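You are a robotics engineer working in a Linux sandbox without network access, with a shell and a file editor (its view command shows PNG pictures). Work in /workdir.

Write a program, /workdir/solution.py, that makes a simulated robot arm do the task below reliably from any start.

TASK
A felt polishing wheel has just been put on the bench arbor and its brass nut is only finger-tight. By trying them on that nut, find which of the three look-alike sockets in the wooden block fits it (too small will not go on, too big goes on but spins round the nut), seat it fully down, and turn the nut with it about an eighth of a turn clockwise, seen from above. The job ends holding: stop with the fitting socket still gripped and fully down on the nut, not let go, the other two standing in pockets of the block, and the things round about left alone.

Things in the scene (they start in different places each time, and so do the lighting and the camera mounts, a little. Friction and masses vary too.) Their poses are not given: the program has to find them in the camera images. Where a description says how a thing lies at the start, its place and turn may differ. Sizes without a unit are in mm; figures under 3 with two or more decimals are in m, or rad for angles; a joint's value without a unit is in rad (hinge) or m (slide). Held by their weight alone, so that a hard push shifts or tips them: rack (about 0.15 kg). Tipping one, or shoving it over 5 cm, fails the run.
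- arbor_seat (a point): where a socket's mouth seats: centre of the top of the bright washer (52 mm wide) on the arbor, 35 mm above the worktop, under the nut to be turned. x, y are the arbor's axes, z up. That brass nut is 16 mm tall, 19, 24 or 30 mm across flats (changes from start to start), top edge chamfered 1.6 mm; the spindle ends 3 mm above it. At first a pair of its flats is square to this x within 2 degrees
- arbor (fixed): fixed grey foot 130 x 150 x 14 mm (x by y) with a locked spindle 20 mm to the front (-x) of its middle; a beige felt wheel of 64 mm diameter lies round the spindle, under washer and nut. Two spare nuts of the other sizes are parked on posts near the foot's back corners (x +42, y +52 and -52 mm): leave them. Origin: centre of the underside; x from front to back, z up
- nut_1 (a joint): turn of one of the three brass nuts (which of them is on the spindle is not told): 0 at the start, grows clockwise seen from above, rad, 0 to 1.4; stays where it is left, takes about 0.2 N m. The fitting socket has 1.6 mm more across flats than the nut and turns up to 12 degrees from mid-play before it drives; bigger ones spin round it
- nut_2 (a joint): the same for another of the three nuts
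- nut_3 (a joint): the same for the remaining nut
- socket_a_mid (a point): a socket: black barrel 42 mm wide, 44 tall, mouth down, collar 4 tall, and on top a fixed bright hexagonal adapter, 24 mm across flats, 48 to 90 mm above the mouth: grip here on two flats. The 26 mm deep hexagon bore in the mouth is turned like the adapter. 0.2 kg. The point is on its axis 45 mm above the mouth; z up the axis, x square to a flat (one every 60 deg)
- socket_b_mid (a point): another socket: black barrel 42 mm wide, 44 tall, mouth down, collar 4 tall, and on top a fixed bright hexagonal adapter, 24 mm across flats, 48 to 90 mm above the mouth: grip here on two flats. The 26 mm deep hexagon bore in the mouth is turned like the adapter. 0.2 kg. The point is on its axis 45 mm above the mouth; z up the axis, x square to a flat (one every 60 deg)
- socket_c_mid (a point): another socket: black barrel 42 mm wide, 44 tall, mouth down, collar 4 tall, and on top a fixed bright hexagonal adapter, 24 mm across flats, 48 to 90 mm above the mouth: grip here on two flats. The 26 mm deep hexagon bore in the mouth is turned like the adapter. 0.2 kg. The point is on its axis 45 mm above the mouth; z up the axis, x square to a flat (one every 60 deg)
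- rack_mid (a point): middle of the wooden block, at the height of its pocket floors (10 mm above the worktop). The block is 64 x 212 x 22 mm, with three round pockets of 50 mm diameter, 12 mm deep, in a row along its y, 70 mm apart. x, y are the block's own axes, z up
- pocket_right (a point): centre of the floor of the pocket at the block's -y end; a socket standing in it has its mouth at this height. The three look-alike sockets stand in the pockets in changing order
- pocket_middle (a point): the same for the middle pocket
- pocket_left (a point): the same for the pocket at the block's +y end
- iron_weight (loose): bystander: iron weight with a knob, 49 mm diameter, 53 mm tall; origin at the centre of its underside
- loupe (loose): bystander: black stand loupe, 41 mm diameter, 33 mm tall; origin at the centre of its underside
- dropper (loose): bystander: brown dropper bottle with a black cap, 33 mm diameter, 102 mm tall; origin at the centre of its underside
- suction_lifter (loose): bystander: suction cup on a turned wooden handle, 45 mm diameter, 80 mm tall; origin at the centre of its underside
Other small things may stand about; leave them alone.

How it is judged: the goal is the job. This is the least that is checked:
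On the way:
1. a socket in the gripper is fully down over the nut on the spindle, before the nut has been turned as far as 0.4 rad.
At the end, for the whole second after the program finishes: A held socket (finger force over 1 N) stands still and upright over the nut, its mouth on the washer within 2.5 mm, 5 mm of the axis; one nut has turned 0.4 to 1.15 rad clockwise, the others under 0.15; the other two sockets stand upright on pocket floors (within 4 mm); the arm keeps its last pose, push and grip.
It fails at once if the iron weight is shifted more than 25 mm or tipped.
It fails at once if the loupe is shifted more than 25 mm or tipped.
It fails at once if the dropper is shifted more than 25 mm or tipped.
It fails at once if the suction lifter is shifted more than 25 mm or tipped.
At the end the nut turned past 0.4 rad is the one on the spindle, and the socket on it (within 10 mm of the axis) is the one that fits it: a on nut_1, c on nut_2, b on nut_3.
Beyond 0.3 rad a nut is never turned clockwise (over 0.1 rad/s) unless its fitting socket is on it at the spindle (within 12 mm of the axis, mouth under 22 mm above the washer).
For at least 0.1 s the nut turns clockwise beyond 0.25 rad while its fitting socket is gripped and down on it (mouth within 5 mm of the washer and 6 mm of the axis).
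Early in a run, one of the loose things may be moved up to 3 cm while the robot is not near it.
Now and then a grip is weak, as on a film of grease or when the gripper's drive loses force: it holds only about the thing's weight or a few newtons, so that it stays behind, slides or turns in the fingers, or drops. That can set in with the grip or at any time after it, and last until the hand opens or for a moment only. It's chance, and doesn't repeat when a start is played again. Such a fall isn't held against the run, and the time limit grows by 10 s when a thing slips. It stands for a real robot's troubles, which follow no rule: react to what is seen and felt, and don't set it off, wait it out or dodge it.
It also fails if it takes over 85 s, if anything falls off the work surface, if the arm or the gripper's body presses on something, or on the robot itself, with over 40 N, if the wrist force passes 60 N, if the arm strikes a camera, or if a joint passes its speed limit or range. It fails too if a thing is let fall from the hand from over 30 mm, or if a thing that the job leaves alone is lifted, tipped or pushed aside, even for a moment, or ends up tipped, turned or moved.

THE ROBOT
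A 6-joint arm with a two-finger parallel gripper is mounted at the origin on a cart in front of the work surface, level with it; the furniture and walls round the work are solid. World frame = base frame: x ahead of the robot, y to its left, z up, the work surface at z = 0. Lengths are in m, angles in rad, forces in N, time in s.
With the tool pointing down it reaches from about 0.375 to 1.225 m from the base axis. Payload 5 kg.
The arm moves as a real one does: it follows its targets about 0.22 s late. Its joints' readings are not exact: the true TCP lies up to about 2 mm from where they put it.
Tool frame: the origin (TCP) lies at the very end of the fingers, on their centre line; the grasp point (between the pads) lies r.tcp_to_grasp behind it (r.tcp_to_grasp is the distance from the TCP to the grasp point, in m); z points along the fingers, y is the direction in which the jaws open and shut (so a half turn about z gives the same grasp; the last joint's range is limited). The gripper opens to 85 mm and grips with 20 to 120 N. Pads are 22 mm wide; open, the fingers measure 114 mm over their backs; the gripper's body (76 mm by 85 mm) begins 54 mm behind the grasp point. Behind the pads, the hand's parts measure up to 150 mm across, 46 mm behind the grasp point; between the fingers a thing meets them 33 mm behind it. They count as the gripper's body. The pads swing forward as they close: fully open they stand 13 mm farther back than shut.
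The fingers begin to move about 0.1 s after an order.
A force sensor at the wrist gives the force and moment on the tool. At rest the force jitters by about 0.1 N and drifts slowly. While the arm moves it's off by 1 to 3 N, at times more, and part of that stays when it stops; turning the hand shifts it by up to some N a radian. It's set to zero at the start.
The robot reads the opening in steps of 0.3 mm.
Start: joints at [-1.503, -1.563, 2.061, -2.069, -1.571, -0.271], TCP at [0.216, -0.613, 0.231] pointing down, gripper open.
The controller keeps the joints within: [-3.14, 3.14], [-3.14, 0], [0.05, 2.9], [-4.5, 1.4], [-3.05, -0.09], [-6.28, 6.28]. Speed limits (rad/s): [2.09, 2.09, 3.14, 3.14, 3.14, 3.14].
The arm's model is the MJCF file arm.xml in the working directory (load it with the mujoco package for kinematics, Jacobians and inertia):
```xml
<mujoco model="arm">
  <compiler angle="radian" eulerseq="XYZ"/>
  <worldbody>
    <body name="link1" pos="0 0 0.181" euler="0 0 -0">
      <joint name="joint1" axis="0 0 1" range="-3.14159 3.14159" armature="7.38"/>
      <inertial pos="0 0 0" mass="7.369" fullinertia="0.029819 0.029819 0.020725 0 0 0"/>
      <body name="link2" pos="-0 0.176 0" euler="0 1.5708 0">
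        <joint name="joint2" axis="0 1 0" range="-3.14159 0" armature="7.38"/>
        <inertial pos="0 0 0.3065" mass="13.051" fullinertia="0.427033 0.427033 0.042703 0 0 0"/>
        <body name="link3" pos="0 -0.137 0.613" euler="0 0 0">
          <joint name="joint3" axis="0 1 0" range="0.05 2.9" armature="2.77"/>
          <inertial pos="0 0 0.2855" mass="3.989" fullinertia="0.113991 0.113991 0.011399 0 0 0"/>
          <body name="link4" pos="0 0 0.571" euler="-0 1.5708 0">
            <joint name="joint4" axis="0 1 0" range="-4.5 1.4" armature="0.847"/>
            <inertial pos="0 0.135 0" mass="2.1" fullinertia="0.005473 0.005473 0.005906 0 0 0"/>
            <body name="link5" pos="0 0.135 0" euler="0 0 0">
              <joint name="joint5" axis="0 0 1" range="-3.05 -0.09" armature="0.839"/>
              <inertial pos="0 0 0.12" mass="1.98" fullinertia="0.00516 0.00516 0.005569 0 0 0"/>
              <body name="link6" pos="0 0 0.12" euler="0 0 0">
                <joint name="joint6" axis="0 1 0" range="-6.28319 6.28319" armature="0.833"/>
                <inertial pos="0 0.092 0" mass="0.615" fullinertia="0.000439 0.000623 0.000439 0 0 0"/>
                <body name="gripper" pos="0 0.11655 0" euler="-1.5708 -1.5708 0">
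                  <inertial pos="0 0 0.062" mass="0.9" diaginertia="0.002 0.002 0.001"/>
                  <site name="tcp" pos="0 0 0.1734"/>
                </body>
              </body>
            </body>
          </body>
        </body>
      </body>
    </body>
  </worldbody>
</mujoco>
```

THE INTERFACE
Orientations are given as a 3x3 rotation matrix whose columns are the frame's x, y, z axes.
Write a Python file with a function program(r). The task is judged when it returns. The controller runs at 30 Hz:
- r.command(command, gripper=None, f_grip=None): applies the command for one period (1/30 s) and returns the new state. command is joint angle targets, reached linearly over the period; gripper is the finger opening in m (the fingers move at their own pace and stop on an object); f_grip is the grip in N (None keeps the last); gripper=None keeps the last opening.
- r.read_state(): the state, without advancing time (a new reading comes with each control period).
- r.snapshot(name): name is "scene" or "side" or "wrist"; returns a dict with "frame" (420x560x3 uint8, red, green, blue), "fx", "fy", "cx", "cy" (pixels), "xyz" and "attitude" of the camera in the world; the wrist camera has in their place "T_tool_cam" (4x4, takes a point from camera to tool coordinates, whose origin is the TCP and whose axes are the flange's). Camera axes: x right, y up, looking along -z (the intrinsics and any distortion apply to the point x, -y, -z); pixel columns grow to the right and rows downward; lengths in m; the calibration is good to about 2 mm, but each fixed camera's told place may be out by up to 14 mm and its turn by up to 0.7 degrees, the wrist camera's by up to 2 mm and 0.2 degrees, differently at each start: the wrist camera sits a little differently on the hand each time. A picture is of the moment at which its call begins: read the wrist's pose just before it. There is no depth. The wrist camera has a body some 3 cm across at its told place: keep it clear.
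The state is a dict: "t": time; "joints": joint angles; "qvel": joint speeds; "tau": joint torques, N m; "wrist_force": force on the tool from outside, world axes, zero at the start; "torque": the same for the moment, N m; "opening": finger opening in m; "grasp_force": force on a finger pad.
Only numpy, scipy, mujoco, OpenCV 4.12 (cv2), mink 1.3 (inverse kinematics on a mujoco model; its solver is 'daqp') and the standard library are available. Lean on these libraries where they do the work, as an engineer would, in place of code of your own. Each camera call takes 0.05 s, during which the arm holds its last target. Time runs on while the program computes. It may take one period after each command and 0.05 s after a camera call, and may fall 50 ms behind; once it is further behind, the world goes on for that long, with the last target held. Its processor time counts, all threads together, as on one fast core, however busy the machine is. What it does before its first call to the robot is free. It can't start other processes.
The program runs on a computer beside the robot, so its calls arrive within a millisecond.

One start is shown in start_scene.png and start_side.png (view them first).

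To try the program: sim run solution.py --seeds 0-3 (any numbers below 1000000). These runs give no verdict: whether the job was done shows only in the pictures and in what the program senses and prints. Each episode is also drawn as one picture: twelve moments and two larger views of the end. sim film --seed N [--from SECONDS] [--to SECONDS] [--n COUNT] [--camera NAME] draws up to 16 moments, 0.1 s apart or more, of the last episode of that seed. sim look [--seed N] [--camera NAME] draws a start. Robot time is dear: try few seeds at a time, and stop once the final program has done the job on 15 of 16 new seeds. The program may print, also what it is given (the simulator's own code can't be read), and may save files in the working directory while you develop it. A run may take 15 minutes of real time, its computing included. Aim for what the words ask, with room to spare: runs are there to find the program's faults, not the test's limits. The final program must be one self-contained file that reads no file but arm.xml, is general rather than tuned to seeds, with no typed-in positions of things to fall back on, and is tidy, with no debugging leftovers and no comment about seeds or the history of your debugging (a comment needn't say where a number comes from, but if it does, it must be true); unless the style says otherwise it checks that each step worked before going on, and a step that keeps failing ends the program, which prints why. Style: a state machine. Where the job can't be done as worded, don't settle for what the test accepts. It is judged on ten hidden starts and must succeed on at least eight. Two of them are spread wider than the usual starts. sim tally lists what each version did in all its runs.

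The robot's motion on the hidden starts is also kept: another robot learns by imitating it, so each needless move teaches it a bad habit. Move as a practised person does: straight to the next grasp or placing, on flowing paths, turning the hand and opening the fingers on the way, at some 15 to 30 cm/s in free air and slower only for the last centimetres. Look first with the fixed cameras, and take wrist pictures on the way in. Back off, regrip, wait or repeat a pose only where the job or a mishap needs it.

View /workdir/start_scene.png

View /workdir/start_side.png

```bash
cd /workdir; ls -la; sim --help; sim run --help; sim look --help; sim film --help; nproc; python -V
```

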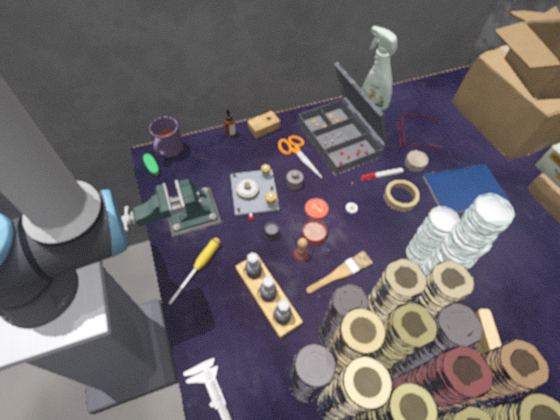

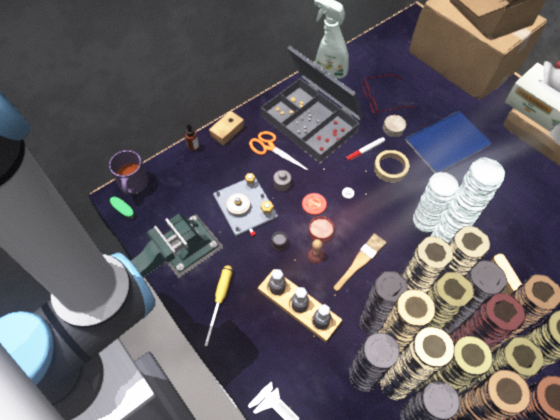

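```text
total 820
drwxr-xr-x  3 agent agent   4096 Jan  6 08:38 .
drwxr-xr-x 23 root  root    4096 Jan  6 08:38 ..
-rw-r--r--  1 agent agent   1916 Jan  1  1970 arm.xml
drwxr-xr-x  2 agent agent   4096 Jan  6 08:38 pics
-rw-r--r--  1 agent agent 415059 Jan  1  1970 start_scene.png
-rw-r--r--  1 agent agent 401816 Jan  1  1970 start_side.png
usage: sim [-h] {run,look,film,tally} ...

positional arguments:
  {run,look,film,tally}

options:
  -h, --help            show this help message and exit
usage: sim run [-h] [--seeds SEEDS] [--film] program

positional arguments:
  program

options:
  -h, --help     show this help message and exit
  --seeds SEEDS
  --film
usage: sim look [-h] [--seed SEED] [--camera CAMERA]

options:
  -h, --help       show this help message and exit
  --seed SEED
  --camera CAMERA
usage: sim film [-h] [--seed SEED] [--from START] [--to STOP] [--n N]
                [--camera CAMERA]

options:
  -h, --help       show this help message and exit
  --seed SEED
  --from START
  --to STOP
  --n N
  --camera CAMERA
4
Python 3.13.15
```

```bash
cd /workdir; for s in 0 1 2 3 4 5; do sim look --seed $s --camera scene; done; sim look --seed 0 --camera wrist; sim look --seed 0;  ls pics; sim tally
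```

```text
picture: /workdir/pics/look_1.png
picture: /workdir/pics/look_2.png
picture: /workdir/pics/look_3.png
picture: /workdir/pics/look_4.png
picture: /workdir/pics/look_5.png
picture: /workdir/pics/look_6.png
picture: /workdir/pics/look_7.png
picture: /workdir/pics/look_8.png
look_1.png
look_2.png
look_3.png
look_4.png
look_5.png
look_6.png
look_7.png
look_8.png
no runs yet
```

```bash
cd /workdir; python -c "
import cv2,numpy as np
im=[cv2.imread(f'pics/look_{i}.png') for i in range(1,9)]
print([i.shape for i in im])
cv2.imwrite('m.png',np.vstack([np.hstack(im[0:3]),np.hstack(im[3:6])]))
"
```

View /workdir/m.png

View /workdir/pics/look_7.png

```text
[(420, 560, 3), (420, 560, 3), (420, 560, 3), (420, 560, 3), (420, 560, 3), (420, 560, 3), (420, 560, 3), (420, 560, 3)]
```

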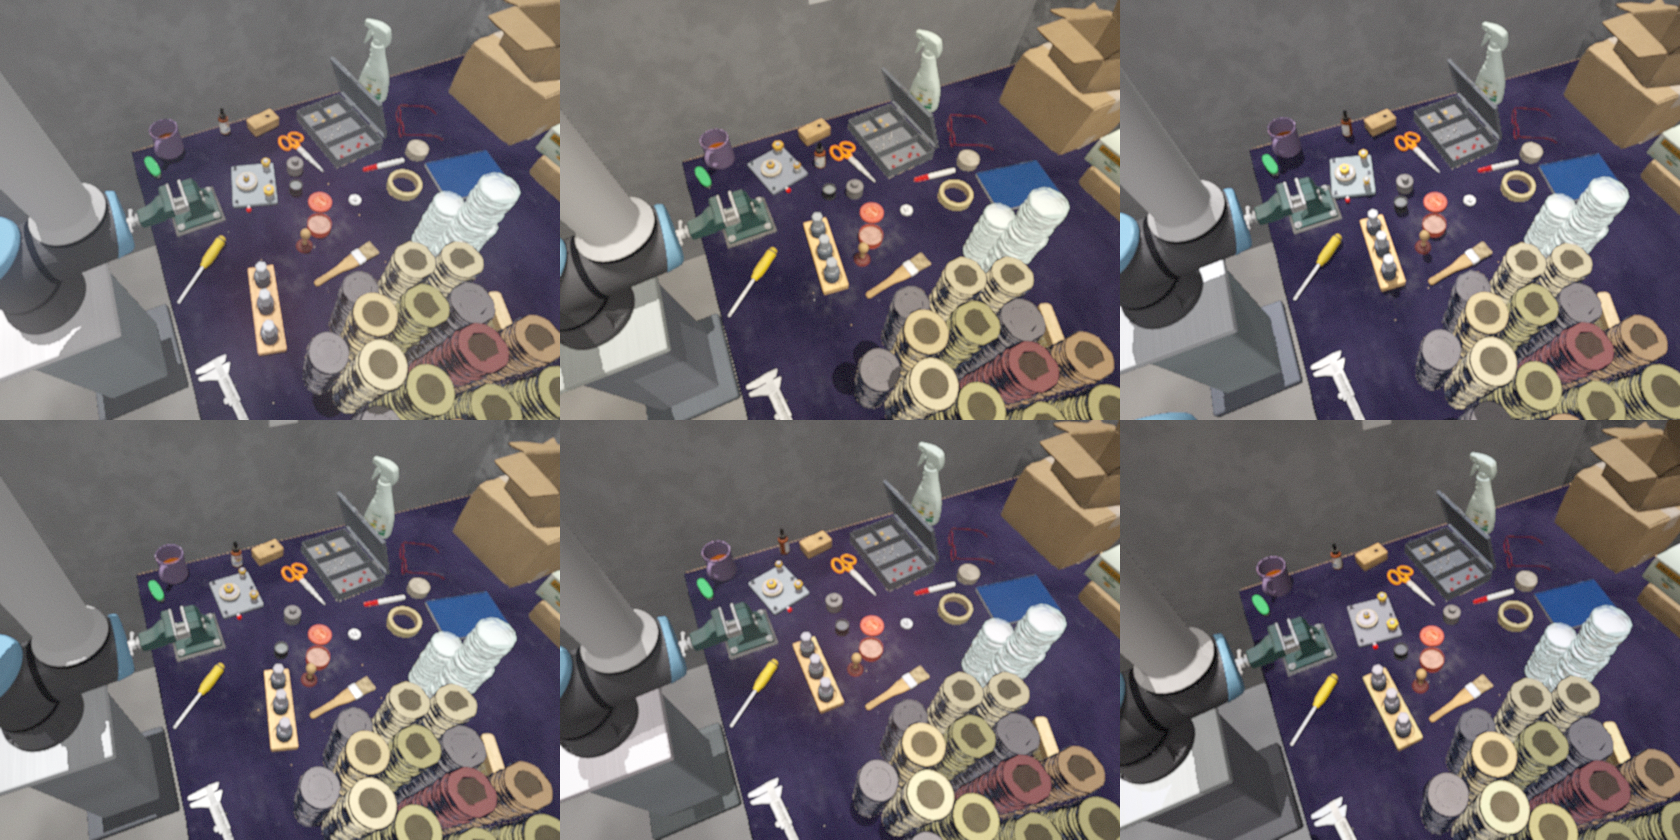

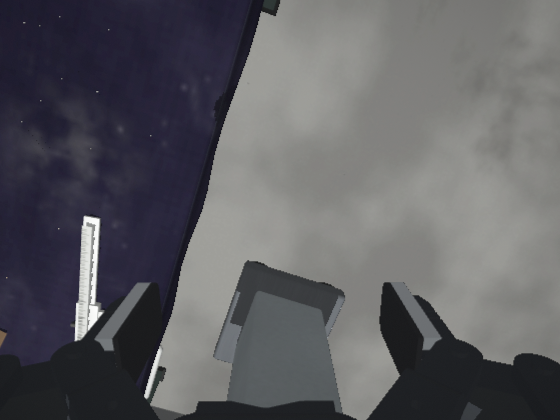

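```bash
cd /workdir; mkdir -p d; cat > cap.py <<'E'
import pickle, numpy as np, os, time
def program(r):
    s=r.read_state()
    d={n:r.snapshot(n) for n in ("scene","side","wrist")}
    d['s']=s
    k=len([f for f in os.listdir('d') if f.startswith('cap')])
    pickle.dump(d,open(f'd/cap_{k}_{os.getpid()}.pkl','wb'))
    np.set_printoptions(precision=4,suppress=True)
    print(k,s,r.tcp_to_grasp, [x for x in dir(r) if x[0]!='_'])
    for n in ("scene","side","wrist"): print(n,{k:v for k,v in d[n].items() if k!='frame'})
E
sim run cap.py --seeds 0-1; ls d pics
```

```text
seed 0: ran (1.45 s)
  peaks (forces smoothed over 0.04 s; joint_speed as a share of its limit): {'wrist_N': 0.03, 'joint_speed': 0.0}
  printed:
    1 {'t': 0.0, 'joints': array([-1.503 , -1.5633,  2.0612, -2.0688, -1.5708, -0.271 ]), 'qvel': array([ 0.0006, -0.    , -0.0007, -0.0012, -0.0001, -0.0002]), 'tau': array([  0.0538, -42.113 , -41.4189,  -4.1782,  -0.0194,   0.0266]), 'wrist_force': array([0., 0., 0.]), 'torque': array([-0.0001, -0.0009,  0.0005]), 'grasp_force': 0.0, 'opening': 0.085544} 0.0187 ['MotionError', 'command', 'read_state', 'snapshot', 'tcp_to_grasp']
    scene {'fx': 378.37554032118993, 'fy': 378.37554032118993, 'cx': 275.3542028237731, 'cy': 210.9696050777938, 'xyz': array([ 0.417 , -0.5535,  0.9251]), 'attitude': array([[ 0.9233,  0.3318, -0.1936],
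           [-0.3833,  0.7635, -0.5197],
           [-0.0246,  0.5541,  0.8321]])}
    side {'fx': 511.82996447433516, 'fy': 511.82996447433516, 'cx': 283.0026404637953, 'cy': 209.0936395397714, 'xyz': array([ 0.2287, -0.5065,  1.2085]), 'attitude': array([[ 0.7584,  0.579 , -0.2992],
           [-0.6514,  0.6595, -0.3751],
           [-0.0199,  0.4794,  0.8774]])}
    wrist {'fx': 375.08881279387026, 'fy': 375.08881279387026, 'cx': 278.71616501618513, 'cy': 212.68476746067702, 'T_tool_cam': array([[ 0.0008,  0.9556,  0.2946,  0.0755],
           [ 1.    , -0.001 ,  0.0006,  0.004 ],
           [ 0.0009,  0.2946, -0.9556, -0.1426],
           [ 0.    ,  0.    ,  0.    ,  1.    ]])}
seed 1: ran (1.45 s)
  peaks (forces smoothed over 0.04 s; joint_speed as a share of its limit): {'wrist_N': 0.03, 'joint_speed': 0.0}
  printed:
    0 {'t': 0.0, 'joints': array([-1.503 , -1.5633,  2.0612, -2.0688, -1.5708, -0.271 ]), 'qvel': array([-0.0001,  0.0004, -0.0005, -0.0009,  0.0016,  0.0005]), 'tau': array([  0.0682, -42.2002, -41.386 ,  -4.1683,   0.054 ,   0.0619]), 'wrist_force': array([0., 0., 0.]), 'torque': array([0.0099, 0.0066, 0.0037]), 'grasp_force': 0.0, 'opening': 0.085544} 0.0187 ['MotionError', 'command', 'read_state', 'snapshot', 'tcp_to_grasp']
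    scene {'fx': 378.37554032118993, 'fy': 378.37554032118993, 'cx': 275.3542028237731, 'cy': 210.9696050777938, 'xyz': array([ 0.4366, -0.5328,  0.9201]), 'attitude': array([[ 0.9222,  0.3208, -0.2159],
           [-0.3867,  0.7629, -0.5181],
           [-0.0015,  0.5612,  0.8277]])}
    side {'fx': 511.82996447433516, 'fy': 511.82996447433516, 'cx': 283.0026404637953, 'cy': 209.0936395397714, 'xyz': array([ 0.2465, -0.5024,  1.2326]), 'attitude': array([[ 0.7695,  0.5714, -0.2853],
           [-0.6386,  0.684 , -0.3525],
           [-0.0063,  0.4535,  0.8913]])}
    wrist {'fx': 375.08881279387026, 'fy': 375.08881279387026, 'cx': 278.71616501618513, 'cy': 212.68476746067702, 'T_tool_cam': array([[ 0.0008,  0.9556,  0.2946,  0.0755],
           [ 1.    , -0.001 ,  0.0006,  0.004 ],
           [ 0.0009,  0.2946, -0.9556, -0.1426],
           [ 0.    ,  0.    ,  0.    ,  1.    ]])}
2 run
d:
cap_0_1005.pkl
cap_1_1002.pkl

pics:
look_1.png
look_2.png
look_3.png
look_4.png
look_5.png
look_6.png
look_7.png
look_8.png
```

```bash
cd /workdir; cat > rect.py <<'E'
import pickle,glob,cv2,numpy as np
def proj(c,P):
    p=(P-c['xyz'])@c['attitude']
    return np.stack([c['cx']+c['fx']*p[...,0]/-p[...,2], c['cy']+c['fy']*p[...,1]/p[...,2]],-1)
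rows=[]
for f in sorted(glob.glob('d/cap*')):
    d=pickle.load(open(f,'rb'));row=[]
    for n in('scene','side'):
        X,Y=np.meshgrid(np.arange(.25,1.05,.001),np.arange(.4,-.6,-.001))
        uv=proj(d[n],np.stack([X,Y,X*0+.015],-1)).astype('f4')
        im=cv2.remap(d[n]['frame'],uv[...,0],uv[...,1],cv2.INTER_CUBIC)[...,::-1].copy()
        for x in np.arange(.3,1.05,.1): cv2.putText(im,f'{x:.1f}',(int((x-.25)*1000),12),0,.4,(0,255,0)); cv2.line(im,(int((x-.25)*1000),0),(int((x-.25)*1000),20),(0,255,0))
        for y in np.arange(-.5,.4,.1): cv2.putText(im,f'_{y:.1f}',(0,int((.4-y)*1000)),0,.4,(0,255,0))
        row.append(im)
    rows.append(np.hstack(row))
cv2.imwrite('m.png',rows[0])
import mujoco
m=mujoco.MjModel.from_xml_path('arm.xml');dd=mujoco.MjData(m);dd.qpos[:]=d['s']['joints'];mujoco.mj_forward(m,dd);print(dd.site_xpos,dd.site_xmat.reshape(3,3),dd.xpos)
E
python rect.py
```

View /workdir/m.png

```text
[[ 0.21602321 -0.61306704  0.23133904]] [[ 3.32363090e-01 -9.43151513e-01 -1.85747011e-06]
 [-9.43151509e-01 -3.32363089e-01 -8.90738936e-05]
 [ 8.33928230e-05  3.13567503e-05 -9.99999996e-01]] [[ 0.          0.          0.        ]
 [ 0.          0.          0.181     ]
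 [ 0.17559573  0.01192216  0.181     ]
 [ 0.03922175 -0.00194355  0.79398277]
 [ 0.07320469 -0.50246183  0.52127851]
 [ 0.2078946  -0.49331699  0.52127851]
 [ 0.21602335 -0.61304135  0.52128904]
 [ 0.21602354 -0.61305159  0.40473904]]
```

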